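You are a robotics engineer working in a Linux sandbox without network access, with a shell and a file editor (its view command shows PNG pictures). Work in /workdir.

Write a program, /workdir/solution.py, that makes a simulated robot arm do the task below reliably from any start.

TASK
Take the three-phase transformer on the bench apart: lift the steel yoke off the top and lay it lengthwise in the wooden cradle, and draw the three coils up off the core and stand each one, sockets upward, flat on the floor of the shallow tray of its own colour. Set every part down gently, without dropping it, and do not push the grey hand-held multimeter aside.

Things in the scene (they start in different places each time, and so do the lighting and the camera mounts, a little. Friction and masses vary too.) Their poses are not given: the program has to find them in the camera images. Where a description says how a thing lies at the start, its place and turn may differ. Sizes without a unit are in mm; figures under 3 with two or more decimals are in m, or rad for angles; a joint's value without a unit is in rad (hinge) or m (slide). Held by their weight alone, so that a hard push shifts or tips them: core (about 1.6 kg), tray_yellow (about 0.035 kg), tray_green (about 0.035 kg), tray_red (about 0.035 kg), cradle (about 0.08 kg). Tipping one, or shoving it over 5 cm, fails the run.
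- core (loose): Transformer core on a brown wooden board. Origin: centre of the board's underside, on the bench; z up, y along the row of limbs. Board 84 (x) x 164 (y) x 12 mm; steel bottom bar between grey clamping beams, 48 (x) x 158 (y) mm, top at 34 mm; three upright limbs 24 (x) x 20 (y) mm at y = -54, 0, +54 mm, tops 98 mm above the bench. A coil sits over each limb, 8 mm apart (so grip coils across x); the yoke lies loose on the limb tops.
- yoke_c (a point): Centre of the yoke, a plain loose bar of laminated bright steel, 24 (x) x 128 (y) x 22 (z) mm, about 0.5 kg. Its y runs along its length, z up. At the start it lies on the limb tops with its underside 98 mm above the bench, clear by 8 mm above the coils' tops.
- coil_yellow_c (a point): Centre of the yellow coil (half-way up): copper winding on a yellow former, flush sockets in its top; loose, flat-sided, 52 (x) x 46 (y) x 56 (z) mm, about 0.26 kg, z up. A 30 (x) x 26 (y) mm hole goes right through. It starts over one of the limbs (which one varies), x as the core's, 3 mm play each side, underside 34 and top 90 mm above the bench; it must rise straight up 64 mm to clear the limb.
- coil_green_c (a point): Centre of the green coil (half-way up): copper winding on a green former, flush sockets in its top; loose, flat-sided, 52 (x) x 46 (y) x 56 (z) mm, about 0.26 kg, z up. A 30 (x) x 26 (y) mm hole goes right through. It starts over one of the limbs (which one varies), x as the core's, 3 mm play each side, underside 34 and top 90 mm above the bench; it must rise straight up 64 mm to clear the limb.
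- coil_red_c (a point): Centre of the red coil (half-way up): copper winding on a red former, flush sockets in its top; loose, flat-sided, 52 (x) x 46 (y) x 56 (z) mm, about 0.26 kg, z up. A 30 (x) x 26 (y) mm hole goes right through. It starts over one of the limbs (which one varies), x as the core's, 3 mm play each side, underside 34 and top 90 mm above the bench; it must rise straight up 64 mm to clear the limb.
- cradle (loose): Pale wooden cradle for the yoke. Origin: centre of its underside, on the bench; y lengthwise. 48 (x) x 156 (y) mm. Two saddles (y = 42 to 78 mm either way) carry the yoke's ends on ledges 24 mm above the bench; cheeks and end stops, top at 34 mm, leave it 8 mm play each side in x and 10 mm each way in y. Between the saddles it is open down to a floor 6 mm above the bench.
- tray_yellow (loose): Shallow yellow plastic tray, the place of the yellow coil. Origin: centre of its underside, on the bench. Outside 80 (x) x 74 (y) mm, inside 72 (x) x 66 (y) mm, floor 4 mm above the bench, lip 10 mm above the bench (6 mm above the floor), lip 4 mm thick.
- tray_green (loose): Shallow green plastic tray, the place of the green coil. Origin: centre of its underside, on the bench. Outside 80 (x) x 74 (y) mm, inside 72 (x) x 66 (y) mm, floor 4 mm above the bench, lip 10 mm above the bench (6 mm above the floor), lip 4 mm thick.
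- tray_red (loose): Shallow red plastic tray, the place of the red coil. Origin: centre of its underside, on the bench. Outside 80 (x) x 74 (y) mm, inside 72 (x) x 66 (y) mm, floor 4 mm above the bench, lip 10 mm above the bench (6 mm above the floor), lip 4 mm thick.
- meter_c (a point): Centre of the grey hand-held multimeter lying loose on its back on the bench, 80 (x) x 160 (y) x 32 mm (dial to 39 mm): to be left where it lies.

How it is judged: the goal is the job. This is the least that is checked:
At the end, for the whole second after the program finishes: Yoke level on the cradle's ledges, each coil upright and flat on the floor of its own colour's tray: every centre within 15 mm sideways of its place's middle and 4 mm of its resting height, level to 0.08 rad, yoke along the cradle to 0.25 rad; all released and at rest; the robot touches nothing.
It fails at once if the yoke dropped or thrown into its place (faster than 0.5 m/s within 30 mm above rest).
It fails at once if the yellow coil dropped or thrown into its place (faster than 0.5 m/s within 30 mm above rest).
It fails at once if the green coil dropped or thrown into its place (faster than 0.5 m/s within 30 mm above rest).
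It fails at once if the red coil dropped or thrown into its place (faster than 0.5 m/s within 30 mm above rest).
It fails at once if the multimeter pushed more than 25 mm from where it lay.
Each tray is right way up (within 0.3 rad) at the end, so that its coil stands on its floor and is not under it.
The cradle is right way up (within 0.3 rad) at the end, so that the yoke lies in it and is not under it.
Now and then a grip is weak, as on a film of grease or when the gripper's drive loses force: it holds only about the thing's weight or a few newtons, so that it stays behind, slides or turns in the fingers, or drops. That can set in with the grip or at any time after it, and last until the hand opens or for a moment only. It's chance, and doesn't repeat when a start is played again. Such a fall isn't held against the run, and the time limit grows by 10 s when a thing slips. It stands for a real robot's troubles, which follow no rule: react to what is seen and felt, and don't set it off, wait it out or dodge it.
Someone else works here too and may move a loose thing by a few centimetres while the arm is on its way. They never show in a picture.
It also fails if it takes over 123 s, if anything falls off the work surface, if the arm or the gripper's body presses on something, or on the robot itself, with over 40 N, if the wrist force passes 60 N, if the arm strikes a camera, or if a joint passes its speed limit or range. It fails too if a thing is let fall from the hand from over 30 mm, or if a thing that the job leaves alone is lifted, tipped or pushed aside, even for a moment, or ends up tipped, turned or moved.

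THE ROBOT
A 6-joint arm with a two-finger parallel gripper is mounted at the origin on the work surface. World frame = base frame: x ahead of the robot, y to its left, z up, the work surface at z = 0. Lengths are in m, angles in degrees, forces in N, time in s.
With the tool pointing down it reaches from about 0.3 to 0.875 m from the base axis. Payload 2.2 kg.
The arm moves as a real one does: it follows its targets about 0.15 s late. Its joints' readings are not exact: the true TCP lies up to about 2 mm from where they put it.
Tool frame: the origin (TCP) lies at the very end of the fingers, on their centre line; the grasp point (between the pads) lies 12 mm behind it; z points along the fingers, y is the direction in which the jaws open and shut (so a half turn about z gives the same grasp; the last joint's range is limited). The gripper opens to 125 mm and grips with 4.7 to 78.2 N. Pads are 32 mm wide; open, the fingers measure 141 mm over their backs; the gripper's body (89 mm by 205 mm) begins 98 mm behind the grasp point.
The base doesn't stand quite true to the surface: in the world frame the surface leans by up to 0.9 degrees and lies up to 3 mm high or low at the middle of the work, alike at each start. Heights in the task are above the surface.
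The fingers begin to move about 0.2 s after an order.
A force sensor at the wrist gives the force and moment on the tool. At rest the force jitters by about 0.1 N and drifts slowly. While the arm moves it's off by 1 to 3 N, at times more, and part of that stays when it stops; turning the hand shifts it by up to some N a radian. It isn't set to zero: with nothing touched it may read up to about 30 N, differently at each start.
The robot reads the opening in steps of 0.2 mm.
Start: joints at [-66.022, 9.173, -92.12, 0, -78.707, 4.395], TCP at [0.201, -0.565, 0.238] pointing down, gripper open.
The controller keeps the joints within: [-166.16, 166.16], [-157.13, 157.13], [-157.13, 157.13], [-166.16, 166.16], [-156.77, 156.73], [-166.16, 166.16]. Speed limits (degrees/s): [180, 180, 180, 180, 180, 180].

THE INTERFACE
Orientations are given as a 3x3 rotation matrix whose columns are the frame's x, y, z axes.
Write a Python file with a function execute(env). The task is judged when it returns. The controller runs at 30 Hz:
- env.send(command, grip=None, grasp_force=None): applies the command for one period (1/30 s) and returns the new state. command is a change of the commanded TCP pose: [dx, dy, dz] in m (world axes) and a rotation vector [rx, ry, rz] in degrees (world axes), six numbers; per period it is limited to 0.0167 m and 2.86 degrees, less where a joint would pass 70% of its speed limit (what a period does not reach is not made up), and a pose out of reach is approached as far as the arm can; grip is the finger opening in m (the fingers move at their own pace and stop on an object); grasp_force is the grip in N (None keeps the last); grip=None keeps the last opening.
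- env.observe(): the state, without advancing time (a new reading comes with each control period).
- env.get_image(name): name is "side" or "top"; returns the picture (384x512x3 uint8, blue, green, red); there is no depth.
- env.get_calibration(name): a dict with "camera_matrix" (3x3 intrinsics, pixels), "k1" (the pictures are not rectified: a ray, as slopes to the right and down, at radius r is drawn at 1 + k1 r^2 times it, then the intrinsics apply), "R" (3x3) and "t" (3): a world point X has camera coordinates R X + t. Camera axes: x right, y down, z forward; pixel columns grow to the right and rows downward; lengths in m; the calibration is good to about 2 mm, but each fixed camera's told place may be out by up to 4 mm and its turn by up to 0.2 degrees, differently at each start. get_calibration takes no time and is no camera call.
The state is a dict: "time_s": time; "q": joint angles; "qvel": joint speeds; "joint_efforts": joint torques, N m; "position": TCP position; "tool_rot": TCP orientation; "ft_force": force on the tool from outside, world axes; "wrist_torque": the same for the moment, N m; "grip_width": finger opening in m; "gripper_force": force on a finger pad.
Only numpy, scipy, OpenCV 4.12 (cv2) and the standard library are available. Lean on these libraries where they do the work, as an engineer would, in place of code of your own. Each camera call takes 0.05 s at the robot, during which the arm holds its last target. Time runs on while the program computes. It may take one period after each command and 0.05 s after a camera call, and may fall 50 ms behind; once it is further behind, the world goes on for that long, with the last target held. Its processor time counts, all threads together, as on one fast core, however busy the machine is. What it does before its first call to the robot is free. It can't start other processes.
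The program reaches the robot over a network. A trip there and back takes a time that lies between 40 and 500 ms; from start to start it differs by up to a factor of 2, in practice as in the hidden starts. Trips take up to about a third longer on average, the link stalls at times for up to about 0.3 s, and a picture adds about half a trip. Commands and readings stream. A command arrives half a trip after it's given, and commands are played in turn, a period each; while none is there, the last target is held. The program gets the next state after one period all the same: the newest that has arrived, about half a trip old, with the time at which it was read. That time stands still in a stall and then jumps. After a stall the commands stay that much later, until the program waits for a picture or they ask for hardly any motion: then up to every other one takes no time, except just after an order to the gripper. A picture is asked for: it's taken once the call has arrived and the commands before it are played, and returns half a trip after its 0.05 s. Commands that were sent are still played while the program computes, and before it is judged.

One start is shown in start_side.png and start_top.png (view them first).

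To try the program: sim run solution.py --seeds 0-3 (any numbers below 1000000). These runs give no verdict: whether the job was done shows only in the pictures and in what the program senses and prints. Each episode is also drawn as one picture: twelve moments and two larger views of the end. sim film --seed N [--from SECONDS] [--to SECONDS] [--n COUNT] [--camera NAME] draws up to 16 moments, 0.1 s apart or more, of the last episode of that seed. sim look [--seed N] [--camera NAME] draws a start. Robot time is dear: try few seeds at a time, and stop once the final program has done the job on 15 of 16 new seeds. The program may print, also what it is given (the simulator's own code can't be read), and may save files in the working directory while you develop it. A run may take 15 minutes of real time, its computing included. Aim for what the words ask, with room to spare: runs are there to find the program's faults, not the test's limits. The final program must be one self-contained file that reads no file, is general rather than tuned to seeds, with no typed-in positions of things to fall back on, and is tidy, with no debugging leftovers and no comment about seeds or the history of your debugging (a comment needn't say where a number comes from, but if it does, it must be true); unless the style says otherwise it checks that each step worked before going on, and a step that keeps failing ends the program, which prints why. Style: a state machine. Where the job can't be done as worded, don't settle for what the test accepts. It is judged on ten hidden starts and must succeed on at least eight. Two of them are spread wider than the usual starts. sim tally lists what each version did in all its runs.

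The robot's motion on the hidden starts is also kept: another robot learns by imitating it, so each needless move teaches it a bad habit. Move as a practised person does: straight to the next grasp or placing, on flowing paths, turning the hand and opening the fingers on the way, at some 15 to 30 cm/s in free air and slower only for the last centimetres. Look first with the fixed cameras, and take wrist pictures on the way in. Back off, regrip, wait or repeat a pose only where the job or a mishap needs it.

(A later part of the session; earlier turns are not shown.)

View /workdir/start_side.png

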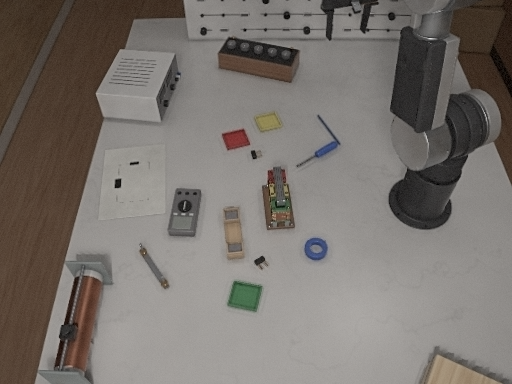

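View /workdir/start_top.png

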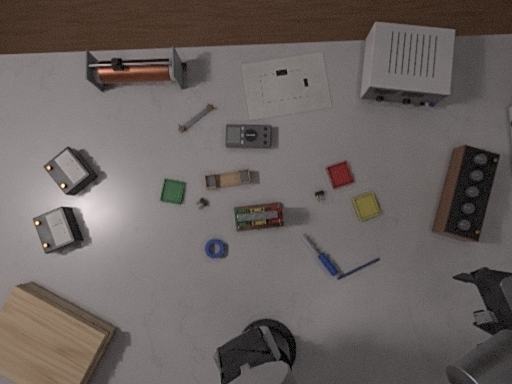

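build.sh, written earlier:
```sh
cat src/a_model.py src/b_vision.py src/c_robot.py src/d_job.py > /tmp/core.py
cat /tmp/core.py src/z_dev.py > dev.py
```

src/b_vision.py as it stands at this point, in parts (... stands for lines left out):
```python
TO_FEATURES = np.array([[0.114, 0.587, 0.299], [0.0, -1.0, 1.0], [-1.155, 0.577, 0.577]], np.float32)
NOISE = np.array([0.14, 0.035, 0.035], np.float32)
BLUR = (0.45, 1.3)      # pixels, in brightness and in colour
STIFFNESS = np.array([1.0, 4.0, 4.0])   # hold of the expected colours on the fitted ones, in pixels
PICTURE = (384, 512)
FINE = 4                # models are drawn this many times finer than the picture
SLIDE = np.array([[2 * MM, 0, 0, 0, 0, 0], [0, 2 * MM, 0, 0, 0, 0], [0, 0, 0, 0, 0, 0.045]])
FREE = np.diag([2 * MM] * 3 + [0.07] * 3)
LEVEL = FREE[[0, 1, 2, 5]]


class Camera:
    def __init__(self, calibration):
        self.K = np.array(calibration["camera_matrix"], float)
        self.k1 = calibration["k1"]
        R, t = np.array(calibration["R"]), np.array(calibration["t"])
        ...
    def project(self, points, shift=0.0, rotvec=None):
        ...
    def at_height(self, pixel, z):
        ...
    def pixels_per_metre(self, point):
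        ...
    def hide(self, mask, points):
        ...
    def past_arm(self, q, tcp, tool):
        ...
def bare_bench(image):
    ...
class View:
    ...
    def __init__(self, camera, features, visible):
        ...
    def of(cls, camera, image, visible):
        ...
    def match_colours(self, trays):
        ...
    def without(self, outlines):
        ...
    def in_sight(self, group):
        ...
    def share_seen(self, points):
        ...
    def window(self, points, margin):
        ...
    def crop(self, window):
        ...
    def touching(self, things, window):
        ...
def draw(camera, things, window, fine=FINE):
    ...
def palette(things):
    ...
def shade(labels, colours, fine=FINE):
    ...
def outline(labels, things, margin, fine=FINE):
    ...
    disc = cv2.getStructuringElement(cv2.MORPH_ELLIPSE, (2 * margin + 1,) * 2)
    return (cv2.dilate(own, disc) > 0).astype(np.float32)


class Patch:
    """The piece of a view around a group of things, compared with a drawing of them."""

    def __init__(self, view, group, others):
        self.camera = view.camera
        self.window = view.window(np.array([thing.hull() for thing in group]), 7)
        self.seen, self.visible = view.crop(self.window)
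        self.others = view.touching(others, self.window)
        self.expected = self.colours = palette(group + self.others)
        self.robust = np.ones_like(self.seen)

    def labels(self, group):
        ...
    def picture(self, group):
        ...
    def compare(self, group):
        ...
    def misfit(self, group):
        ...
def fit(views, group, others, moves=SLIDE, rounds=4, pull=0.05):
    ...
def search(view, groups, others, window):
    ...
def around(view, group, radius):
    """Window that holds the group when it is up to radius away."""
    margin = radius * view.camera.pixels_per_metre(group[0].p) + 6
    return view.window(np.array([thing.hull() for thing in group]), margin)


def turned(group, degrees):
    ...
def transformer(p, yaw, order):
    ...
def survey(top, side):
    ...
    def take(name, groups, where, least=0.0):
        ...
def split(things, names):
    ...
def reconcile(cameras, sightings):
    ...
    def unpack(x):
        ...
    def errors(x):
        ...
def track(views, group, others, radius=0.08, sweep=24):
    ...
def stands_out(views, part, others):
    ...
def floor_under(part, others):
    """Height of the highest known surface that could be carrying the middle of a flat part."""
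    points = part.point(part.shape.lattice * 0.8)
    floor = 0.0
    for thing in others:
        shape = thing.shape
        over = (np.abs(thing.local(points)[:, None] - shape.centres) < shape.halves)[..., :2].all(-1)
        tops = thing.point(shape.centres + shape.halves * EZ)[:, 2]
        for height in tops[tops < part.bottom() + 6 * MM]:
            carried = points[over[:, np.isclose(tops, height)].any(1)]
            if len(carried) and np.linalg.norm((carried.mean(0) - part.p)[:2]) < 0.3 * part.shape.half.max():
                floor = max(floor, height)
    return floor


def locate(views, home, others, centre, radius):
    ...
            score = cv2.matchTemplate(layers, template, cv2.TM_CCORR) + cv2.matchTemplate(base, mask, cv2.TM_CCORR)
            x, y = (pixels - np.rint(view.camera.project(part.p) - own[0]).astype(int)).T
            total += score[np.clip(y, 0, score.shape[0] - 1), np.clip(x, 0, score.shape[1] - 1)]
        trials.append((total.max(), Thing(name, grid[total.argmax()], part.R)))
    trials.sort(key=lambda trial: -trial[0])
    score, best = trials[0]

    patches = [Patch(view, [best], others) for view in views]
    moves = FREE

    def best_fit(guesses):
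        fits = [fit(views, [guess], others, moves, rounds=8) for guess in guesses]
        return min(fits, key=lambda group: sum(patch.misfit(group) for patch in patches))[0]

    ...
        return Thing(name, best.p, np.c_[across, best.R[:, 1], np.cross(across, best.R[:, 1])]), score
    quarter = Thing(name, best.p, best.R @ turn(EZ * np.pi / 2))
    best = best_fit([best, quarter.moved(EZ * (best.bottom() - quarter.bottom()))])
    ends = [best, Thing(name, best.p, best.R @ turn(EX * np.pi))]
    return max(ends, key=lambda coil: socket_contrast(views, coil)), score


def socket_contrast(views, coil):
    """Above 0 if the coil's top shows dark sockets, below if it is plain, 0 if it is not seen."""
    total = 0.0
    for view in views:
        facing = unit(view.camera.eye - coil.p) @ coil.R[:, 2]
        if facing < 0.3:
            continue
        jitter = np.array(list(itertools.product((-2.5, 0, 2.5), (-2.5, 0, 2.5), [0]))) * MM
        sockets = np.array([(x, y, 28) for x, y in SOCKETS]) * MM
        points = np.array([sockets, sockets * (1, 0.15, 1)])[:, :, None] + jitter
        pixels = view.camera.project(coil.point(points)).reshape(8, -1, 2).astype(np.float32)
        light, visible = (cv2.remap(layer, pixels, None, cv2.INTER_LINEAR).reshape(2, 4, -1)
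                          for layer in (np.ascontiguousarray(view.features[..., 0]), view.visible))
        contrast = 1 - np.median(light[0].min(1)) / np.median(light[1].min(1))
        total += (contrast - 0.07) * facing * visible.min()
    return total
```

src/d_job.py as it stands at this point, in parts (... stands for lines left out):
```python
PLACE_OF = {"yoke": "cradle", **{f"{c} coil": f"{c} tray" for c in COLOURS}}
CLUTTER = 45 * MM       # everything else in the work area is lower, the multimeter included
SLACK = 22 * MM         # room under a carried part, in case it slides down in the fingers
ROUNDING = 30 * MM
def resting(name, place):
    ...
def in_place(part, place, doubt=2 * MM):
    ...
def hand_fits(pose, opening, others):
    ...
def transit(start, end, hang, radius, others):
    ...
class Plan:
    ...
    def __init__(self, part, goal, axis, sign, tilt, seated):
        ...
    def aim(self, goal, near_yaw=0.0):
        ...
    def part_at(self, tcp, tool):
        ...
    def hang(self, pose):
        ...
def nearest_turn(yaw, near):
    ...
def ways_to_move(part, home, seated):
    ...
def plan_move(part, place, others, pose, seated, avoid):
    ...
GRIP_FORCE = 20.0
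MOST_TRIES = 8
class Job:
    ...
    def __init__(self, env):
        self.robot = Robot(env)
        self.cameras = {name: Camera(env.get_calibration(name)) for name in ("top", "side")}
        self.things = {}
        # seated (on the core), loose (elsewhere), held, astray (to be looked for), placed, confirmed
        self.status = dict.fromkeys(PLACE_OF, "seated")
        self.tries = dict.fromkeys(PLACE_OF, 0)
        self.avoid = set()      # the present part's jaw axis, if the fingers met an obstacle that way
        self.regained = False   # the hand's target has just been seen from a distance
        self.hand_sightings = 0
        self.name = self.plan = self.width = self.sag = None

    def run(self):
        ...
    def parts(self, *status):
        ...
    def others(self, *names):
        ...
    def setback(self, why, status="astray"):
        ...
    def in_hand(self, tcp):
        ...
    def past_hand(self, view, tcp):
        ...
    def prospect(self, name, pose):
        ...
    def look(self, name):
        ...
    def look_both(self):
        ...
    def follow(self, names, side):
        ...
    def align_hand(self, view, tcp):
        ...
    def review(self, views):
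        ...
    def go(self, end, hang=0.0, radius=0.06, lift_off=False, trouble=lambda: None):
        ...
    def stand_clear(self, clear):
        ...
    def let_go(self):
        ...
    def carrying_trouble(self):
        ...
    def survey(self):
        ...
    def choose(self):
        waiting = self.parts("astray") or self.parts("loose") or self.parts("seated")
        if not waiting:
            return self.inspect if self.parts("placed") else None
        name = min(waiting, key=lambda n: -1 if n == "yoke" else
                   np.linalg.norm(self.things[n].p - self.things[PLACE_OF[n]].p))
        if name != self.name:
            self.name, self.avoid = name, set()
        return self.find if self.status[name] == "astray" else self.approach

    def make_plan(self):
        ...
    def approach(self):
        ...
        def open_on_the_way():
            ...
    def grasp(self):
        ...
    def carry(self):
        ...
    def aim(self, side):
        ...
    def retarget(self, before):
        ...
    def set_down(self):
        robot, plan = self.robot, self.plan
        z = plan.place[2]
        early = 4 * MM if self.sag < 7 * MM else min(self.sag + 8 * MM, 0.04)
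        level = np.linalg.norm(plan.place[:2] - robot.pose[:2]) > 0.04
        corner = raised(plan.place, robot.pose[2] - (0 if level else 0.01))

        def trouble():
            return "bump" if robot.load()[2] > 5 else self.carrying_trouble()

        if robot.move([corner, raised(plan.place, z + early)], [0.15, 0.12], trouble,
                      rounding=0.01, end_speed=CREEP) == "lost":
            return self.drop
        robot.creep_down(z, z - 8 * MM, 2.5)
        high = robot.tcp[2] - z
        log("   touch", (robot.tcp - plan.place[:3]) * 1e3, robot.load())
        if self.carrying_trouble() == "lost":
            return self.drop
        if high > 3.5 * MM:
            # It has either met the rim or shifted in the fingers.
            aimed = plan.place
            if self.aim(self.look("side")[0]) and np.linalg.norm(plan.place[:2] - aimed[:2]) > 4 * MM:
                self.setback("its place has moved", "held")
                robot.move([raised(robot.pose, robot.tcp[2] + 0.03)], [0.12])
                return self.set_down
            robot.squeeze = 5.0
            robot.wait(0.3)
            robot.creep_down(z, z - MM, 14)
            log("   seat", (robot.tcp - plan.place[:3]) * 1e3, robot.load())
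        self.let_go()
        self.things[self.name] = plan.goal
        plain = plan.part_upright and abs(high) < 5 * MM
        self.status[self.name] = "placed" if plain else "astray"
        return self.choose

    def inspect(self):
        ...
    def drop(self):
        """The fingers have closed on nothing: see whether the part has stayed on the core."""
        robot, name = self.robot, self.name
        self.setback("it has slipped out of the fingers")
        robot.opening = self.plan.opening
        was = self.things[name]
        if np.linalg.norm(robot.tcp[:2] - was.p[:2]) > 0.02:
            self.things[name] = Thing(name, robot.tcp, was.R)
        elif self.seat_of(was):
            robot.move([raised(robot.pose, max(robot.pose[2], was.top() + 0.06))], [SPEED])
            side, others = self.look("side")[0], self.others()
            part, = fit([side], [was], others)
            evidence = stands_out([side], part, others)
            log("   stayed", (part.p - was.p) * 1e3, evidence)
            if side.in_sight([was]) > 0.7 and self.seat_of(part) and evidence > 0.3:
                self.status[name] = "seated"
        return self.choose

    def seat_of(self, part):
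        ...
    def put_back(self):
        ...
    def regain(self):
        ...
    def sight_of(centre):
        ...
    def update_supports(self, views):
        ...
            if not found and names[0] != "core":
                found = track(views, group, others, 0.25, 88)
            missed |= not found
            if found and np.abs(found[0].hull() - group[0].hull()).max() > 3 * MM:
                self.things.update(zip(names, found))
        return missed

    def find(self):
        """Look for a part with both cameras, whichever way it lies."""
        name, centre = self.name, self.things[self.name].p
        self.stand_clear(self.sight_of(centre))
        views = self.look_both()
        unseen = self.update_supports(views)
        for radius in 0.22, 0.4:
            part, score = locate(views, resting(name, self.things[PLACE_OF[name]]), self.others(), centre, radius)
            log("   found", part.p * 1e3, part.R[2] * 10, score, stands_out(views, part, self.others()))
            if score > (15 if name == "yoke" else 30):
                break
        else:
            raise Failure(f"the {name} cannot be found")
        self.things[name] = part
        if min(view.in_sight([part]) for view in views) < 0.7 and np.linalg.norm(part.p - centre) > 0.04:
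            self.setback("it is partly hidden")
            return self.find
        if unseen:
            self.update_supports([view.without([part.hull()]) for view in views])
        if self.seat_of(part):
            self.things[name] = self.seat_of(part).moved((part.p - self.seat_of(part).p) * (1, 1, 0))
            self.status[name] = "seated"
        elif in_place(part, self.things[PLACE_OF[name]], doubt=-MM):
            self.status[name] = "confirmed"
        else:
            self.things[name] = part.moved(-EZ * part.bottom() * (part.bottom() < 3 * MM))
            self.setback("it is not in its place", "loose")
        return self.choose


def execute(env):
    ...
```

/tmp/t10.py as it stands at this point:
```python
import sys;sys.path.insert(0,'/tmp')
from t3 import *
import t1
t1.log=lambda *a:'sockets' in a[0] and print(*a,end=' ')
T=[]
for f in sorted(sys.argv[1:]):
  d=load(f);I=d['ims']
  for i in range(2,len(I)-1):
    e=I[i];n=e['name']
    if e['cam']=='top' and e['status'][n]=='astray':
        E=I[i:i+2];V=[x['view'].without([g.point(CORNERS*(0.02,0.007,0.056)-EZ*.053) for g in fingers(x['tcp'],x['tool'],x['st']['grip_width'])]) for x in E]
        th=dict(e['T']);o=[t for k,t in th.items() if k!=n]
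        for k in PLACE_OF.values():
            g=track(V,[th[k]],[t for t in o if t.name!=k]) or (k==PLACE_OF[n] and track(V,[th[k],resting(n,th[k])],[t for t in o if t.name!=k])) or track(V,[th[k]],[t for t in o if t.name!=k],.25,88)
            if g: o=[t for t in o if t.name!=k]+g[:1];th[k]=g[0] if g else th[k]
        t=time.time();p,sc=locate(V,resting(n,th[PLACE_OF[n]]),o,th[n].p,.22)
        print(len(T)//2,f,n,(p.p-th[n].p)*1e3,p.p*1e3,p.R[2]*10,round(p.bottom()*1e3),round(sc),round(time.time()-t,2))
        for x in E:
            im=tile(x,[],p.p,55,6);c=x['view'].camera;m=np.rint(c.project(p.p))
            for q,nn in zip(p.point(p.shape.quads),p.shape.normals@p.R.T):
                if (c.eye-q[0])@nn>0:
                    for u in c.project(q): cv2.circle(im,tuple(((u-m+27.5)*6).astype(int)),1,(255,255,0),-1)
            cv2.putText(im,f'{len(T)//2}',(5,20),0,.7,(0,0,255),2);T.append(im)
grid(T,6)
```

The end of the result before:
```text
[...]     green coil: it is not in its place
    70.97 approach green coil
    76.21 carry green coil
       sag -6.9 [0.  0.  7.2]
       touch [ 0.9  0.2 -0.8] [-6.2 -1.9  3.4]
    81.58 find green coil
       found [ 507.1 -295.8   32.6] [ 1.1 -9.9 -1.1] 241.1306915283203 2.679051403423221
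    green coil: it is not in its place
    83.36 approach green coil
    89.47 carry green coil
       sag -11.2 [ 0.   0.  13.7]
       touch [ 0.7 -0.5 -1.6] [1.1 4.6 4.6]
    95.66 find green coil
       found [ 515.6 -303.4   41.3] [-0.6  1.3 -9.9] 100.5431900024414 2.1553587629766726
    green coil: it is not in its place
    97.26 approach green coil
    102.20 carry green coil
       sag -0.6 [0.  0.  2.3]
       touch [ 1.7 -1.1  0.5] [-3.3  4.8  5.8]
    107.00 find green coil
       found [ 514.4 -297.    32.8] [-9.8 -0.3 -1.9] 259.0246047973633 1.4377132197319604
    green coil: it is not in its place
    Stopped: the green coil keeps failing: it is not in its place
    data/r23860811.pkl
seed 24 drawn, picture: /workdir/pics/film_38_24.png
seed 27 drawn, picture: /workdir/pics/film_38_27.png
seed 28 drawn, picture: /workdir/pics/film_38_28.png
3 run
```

```bash
cd /workdir; OMP_NUM_THREADS=1 python3 /tmp/t10.py data/r23852358.pkl data/r23859455.pkl data/r23860811.pkl | cut -d' ' -f1,3- | sed 's/\[[^]]*\]//' >/dev/null
```

View /tmp/p.png

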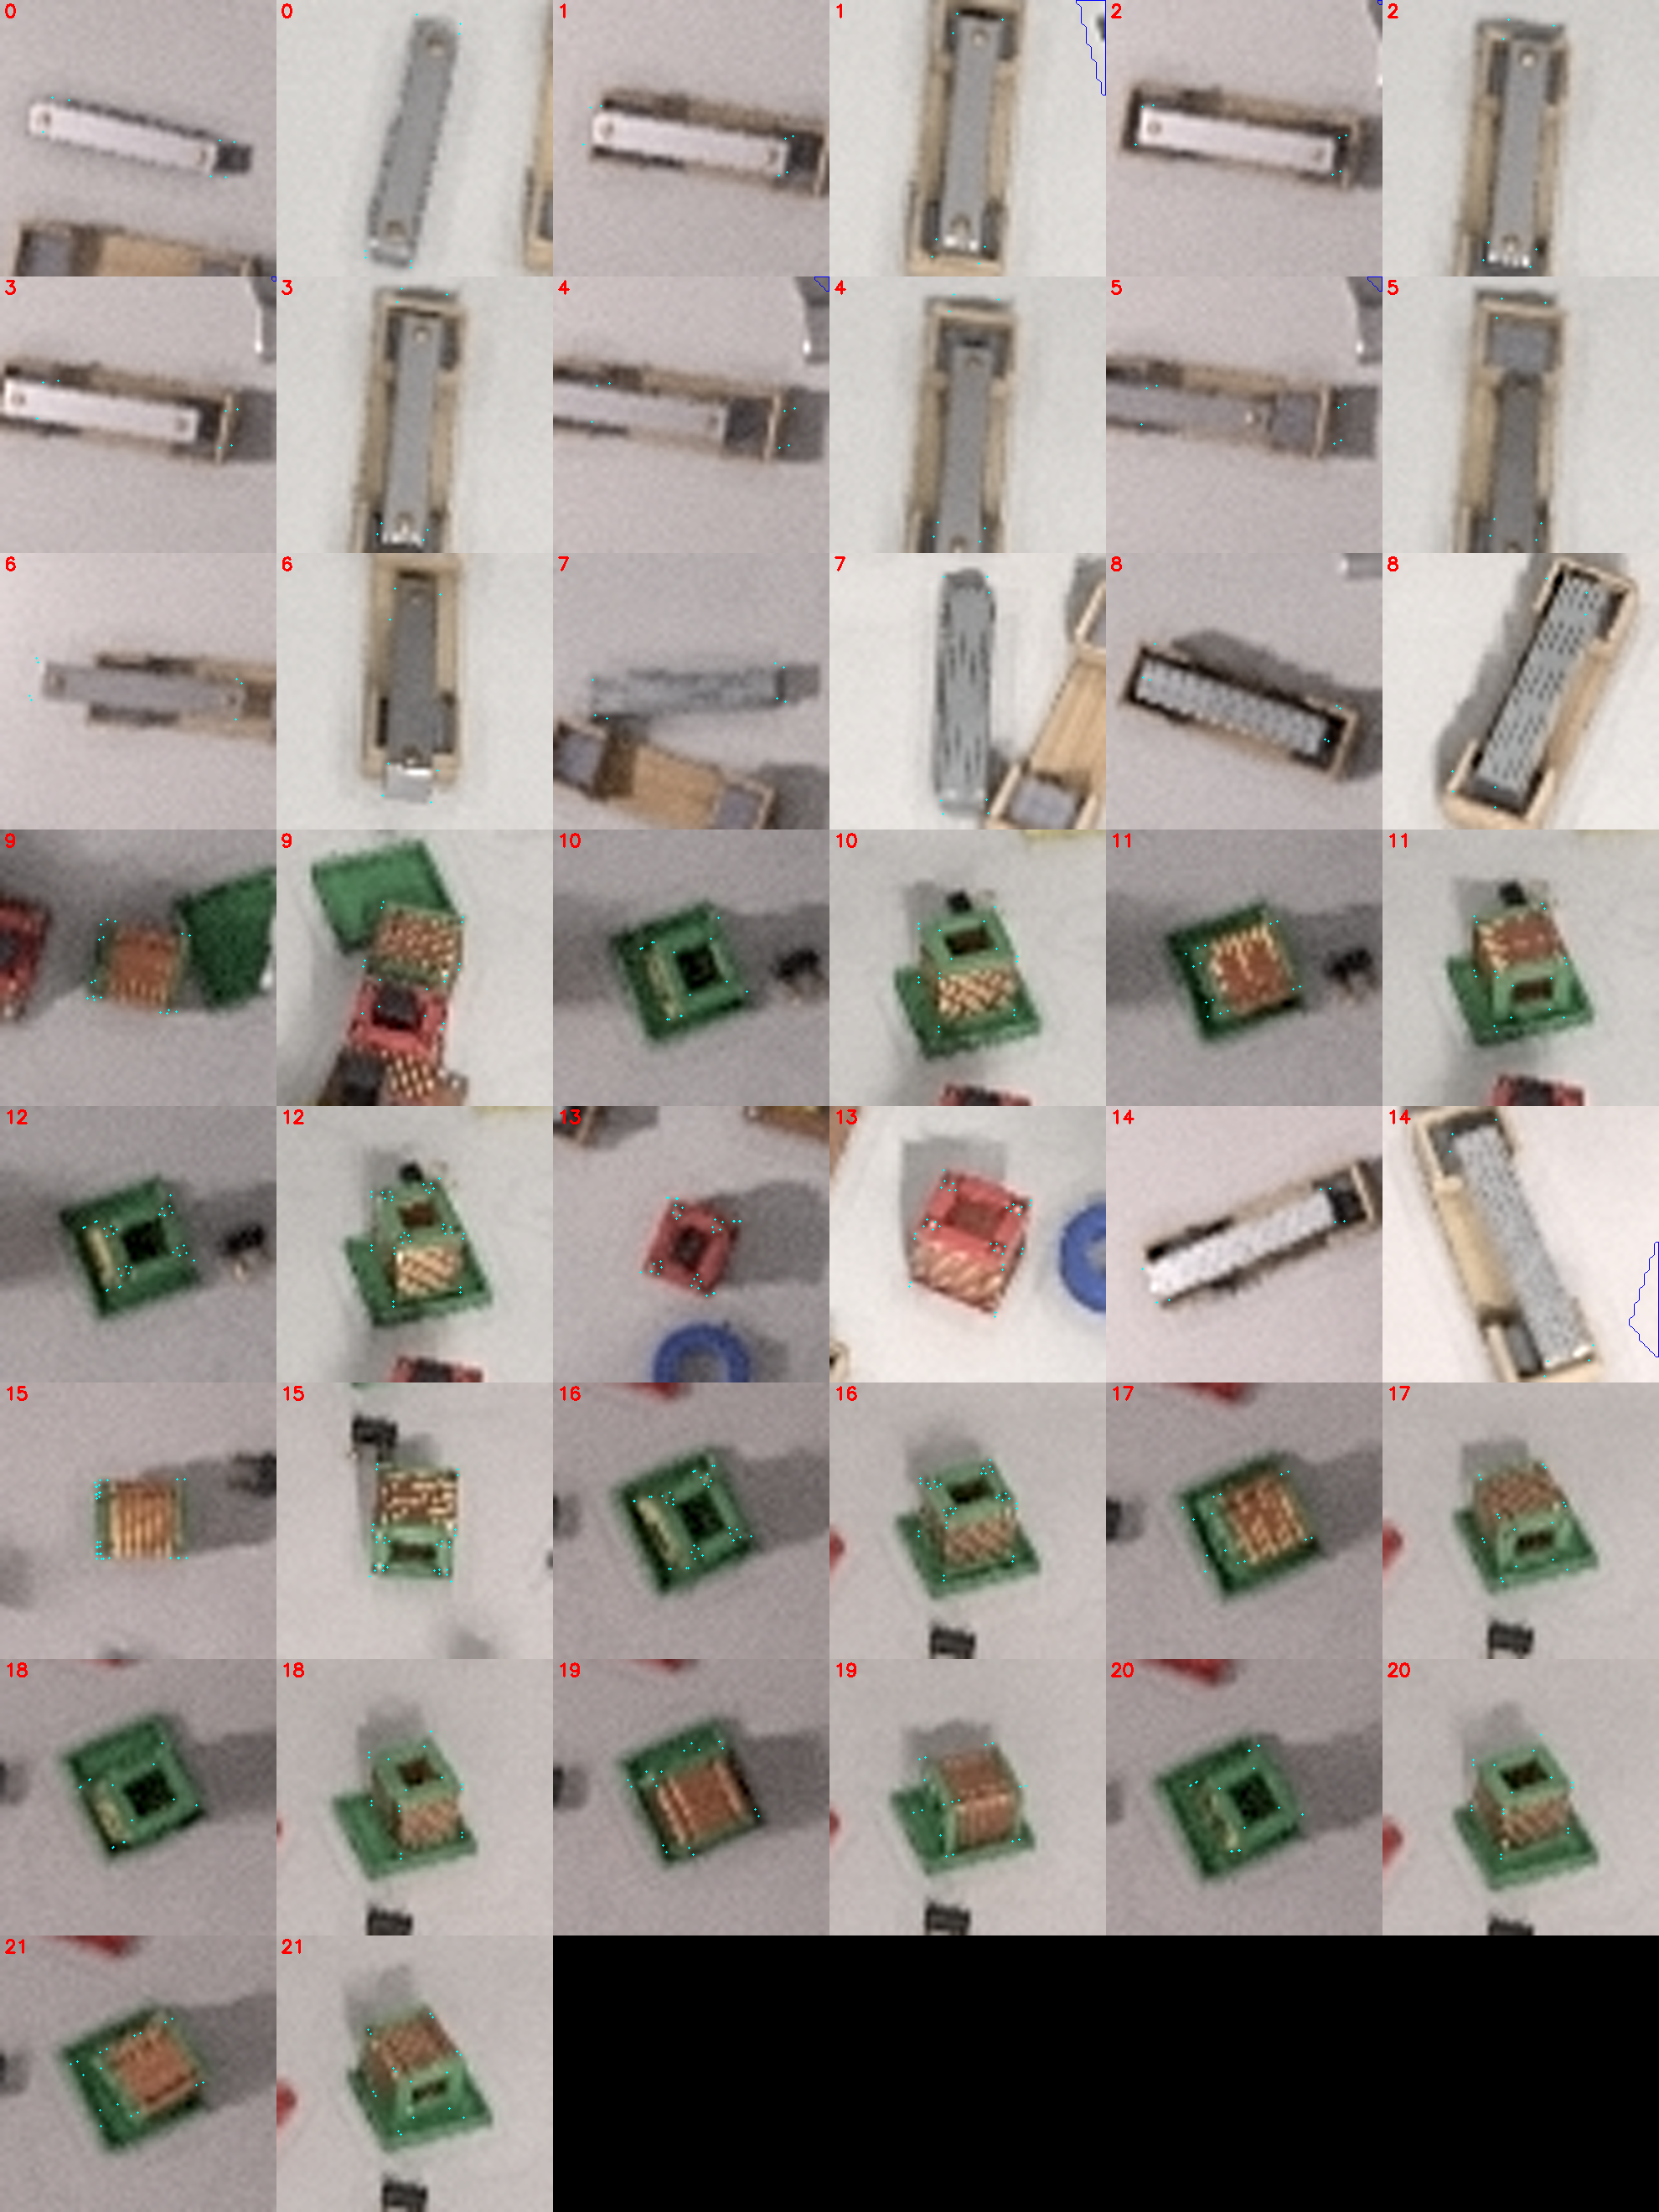

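```bash
cd /workdir; python3 - <<'E'
s=open('src/b_vision.py').read()
a=s.index("    patches = [Patch(view, [best], others) for view in views]");b=s.index("def socket_contrast")
s=s[:a]+'''    guesses = [part for _, part in trials[:3]] + [home] * int(np.linalg.norm(home.p - best.p) < 0.05)
    return settle(views, guesses, others), score


def settle(views, guesses, others):
    """Fit a part from rough guesses, preferring poses in which it rests flat on something."""
    name = guesses[0].name
    patches = [Patch(view, guesses[:1], others, margin=16) for view in views]

    def error(part):
        return sum(patch.misfit([part]) for patch in patches)

    def best_fit(starts, moves):
        return min((fit(views, [start], others, moves, rounds=8)[0] for start in starts), key=error)

    def along(part):
        """The bar's ends are easily confused with their shadows, so try it at several places."""
        return [part.moved(part.R[:, 1] * d) for d in ((-0.024, -0.012, 0, 0.012, 0.024) if name == "yoke" else (0,))]

    def lowered(part):
        return part.moved(EZ * (floor_under(part, others) - part.bottom()))

    free = best_fit(along(best_fit(guesses, FREE)), FREE)
    axis = np.abs(free.R[2]).argmax()
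    up = free.R[:, axis] * np.sign(free.R[2, axis])
    level = free.moved(0, unit(np.cross(up, EZ)) * angle(up, EZ))
    starts = along(level) + guesses[3:]
    if name != "yoke":
        starts.append(Thing(name, level.p, level.R @ turn(EZ * np.pi / 2)))
    flat = best_fit(map(lowered, starts), SLIDE)
    part = flat if error(flat) < 1.12 * error(free) else free
    if name == "yoke":
        # The bar looks alike on all four sides: call its upper side the top.
        across = unit(np.cross(part.R[:, 1], EZ))
        return Thing(name, part.p, np.c_[across, part.R[:, 1], np.cross(across, part.R[:, 1])])
    return part


def flipped(coil):
    return Thing(coil.name, coil.p, coil.R @ turn(EX * np.pi))


'''+s[b:]
s=s.replace("def __init__(self, view, group, others):","def __init__(self, view, group, others, margin=7):").replace("for thing in group]), 7)","for thing in group]), margin)")
s=s.replace("LEVEL = FREE[[0, 1, 2, 5]]\n","").replace("tops < part.bottom() + 6 * MM","tops < part.bottom() + 8 * MM")
s=s.replace('''        if facing < 0.3:
            continue
''','''        if facing < 0.3:
            continue
        seen, = fit([view], [coil], others)
''').replace("project(coil.point(points))","project(seen.point(points))").replace("def socket_contrast(views, coil):","def socket_contrast(views, coil, others):")
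open('src/b_vision.py','w').write(s)
s=open('src/d_job.py').read()
s=s.replace('''        self.things[name] = part
        if min(view''','''        if name != "yoke":
            part = self.sockets_first(views, part)
        self.things[name] = part
        if min(view''')
s=s.replace('''    def find(self):''','''    def sockets_first(self, views, coil):
        """Decide which end of a coil has the sockets, from the pictures and from what was known."""
        others = self.others()
        evidence = socket_contrast(views, coil, others) - socket_contrast(views, flipped(coil), others)
        log("      sockets", round(evidence, 2), round(self.sureness, 2))
        evidence += self.sureness * (coil.R[:, 2] @ self.things[coil.name].R[:, 2])
        self.sureness = min(abs(evidence), 0.12)
        return coil if evidence >= 0 else flipped(coil)

    def find(self):''')
s=s.replace("        self.hand_sightings = 0\n","        self.sureness = 0.0     # evidence so far on which end of the present coil has the sockets\n        self.hand_sightings = 0\n")
s=s.replace("self.name, self.avoid = name, set()","self.name, self.avoid, self.sureness = name, set(), 0.12")
s=s.replace('''        was = self.things[name]
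''','''        was, self.sureness = self.things[name], 0.03
''')
s=s.replace("plain = plan.part_upright and abs(high) < 5 * MM","plain = self.name == \"yoke\" or (plan.part_upright and abs(high) < 5 * MM)")
s=s.replace("        self.status[self.name] = \"placed\" if plain else \"astray\"\n","        self.status[self.name] = \"placed\" if plain else \"astray\"\n")
open('src/d_job.py','w').write(s)
s=open('/tmp/t10.py').read()
s=s.replace("round(sc),","round(sc),n!='yoke' and round(np.sign(p.R[2,2]+1e-3)*(socket_contrast(V,p,o)-socket_contrast(V,flipped(p),o)),2),")
open('/tmp/t10.py','w').write(s)
E
sh build.sh; OMP_NUM_THREADS=1 python3 /tmp/t10.py data/r23852358.pkl data/r23859455.pkl data/r23860811.pkl | cut -d' ' -f1,3- | sed 's/\[[^]]*\]//' ; cp /tmp/p.png /tmp/q.png;  OMP_NUM_THREADS=1 python3 /tmp/t10.py drops/r230*.pkl | cut -d' ' -f1,3- | sed 's/\[[^]]*\]//'
```

View /tmp/q.png

```text
0 yoke  [426.6 353.8   6.6] [0.  2.1 9.8] -17 43 False 2.91
1 yoke  [338.2 354.7  35. ] [ 0. -0. 10.] 24 39 False 3.09
2 yoke  [336.9 334.8  40.7] [0.  1.1 9.9] 23 50 False 3.14
3 yoke  [340.  349.8  35. ] [ 0. -0. 10.] 24 44 False 3.06
4 yoke  [340.4 355.7  35. ] [ 0. -0. 10.] 24 53 False 3.04
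5 yoke  [340.5 378.6  17. ] [ 0.  0. 10.] 6 83 False 3.04
6 yoke  [348.3 404.6  35. ] [ 0. -0. 10.] 24 78 False 3.07
7 yoke  [588.1 272.4  10. ] [-0.  -1.5  9.9] -11 77 False 3.2
8 yoke  [528.3 302.6  17. ] [ 0. -0. 10.] 6 114 False 3.27
9 green coil  [ 495.3 -118.4   23. ] [-0. 10.  0.] 0 192 -0.05 1.17
10 green coil  [ 518.8 -196.3   32. ] [ 0.  0. 10.] 4 160 -0.06 1.14
11 green coil  [ 530.5 -231.    32. ] [ 0.  0. 10.] 4 309 -0.0 1.12
12 green coil  [ 520.2 -194.8   32. ] [-0.  0. 10.] 4 160 0.18 1.14
13 red coil  [410. 148.  28.] [ 0. -0. 10.] 0 620 0.3 1.36
14 yoke  [397.5 412.5  39.9] [-0.   0.8 10. ] 24 227 False 3.08
15 green coil  [ 482.9 -115.6   23. ] [-0. 10. -0.] 0 219 0.11 1.0
16 green coil  [ 512.6 -299.3   32. ] [-0.  0. 10.] 4 119 -0.07 1.1
17 green coil  [ 527.2 -333.6   32. ] [ 0.  0. 10.] 4 230 -0.1 1.16
18 green coil  [ 504.1 -293.4   42.1] [-0.8 -0.6  9.9] 11 109 -0.16 1.07
19 green coil  [ 507.3 -295.5   33.9] [-9.9  1.3  0.8] 3 241 -0.1 1.16
20 green coil  [ 515.6 -303.4   41.3] [-0.6 -1.3  9.9] 9 101 -0.07 1.13
21 green coil  [ 526.3 -336.5   32. ] [ 0.  0. 10.] 4 259 -0.13 1.16
0 yoke  [ 324.4 -119.5   11. ] [-0. -0. 10.] 0 43 False 2.43
1 green coil  [569.3  52.   28. ] [ 0. -0. 10.] 0 250 -0.13 1.11
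2 red coil  [421.9 189.   23. ] [-0. 10.  0.] 0 607 0.03 1.15
3 yellow coil  [709.1 207.6  26. ] [-10.  -0.  -0.] 0 406 -0.07 1.1
4 yoke  [550.6 235.4   3.3] [0.  1.9 9.8] -20 74 False 3.34
5 red coil  [540.5 -87.6  61.9] [-0.  -0.9 10. ] 32 291 0.25 1.23
6 green coil  [512.2  25.4  28. ] [ 0.  0. 10.] 0 228 -0.08 1.18
7 yellow coil  [ 607.3 -232.9   23. ] [ 0. 10. -0.] 0 397 -0.02 1.08
8 yoke  [ 543.9 -296.2   35. ] [ 0.  0. 10.] 24 131 False 2.74
9 yellow coil  [575.5 157.   23. ] [-0. 10. -0.] 0 395 0.0 1.04
10 green coil  [ 608.5 -119.8   62. ] [ 0.  0. 10.] 34 66 0.2 1.15
11 red coil  [395.9 -55.8  23. ] [-0. 10. -0.] 0 478 0.0 1.03
12 yoke  [375.6 379.2  32.5] [ 0.  -0.3 10. ] 20 302 False 3.24
13 red coil  [ 613.6 -143.6   32. ] [ 0.  0. 10.] 4 156 0.15 1.24
14 green coil  [558.7 263.1  23. ] [-0. 10.  0.] 0 365 -0.01 1.43
15 yellow coil  [601.4 114.3  62. ] [ 0. -0. 10.] 34 275 0.63 1.13
```

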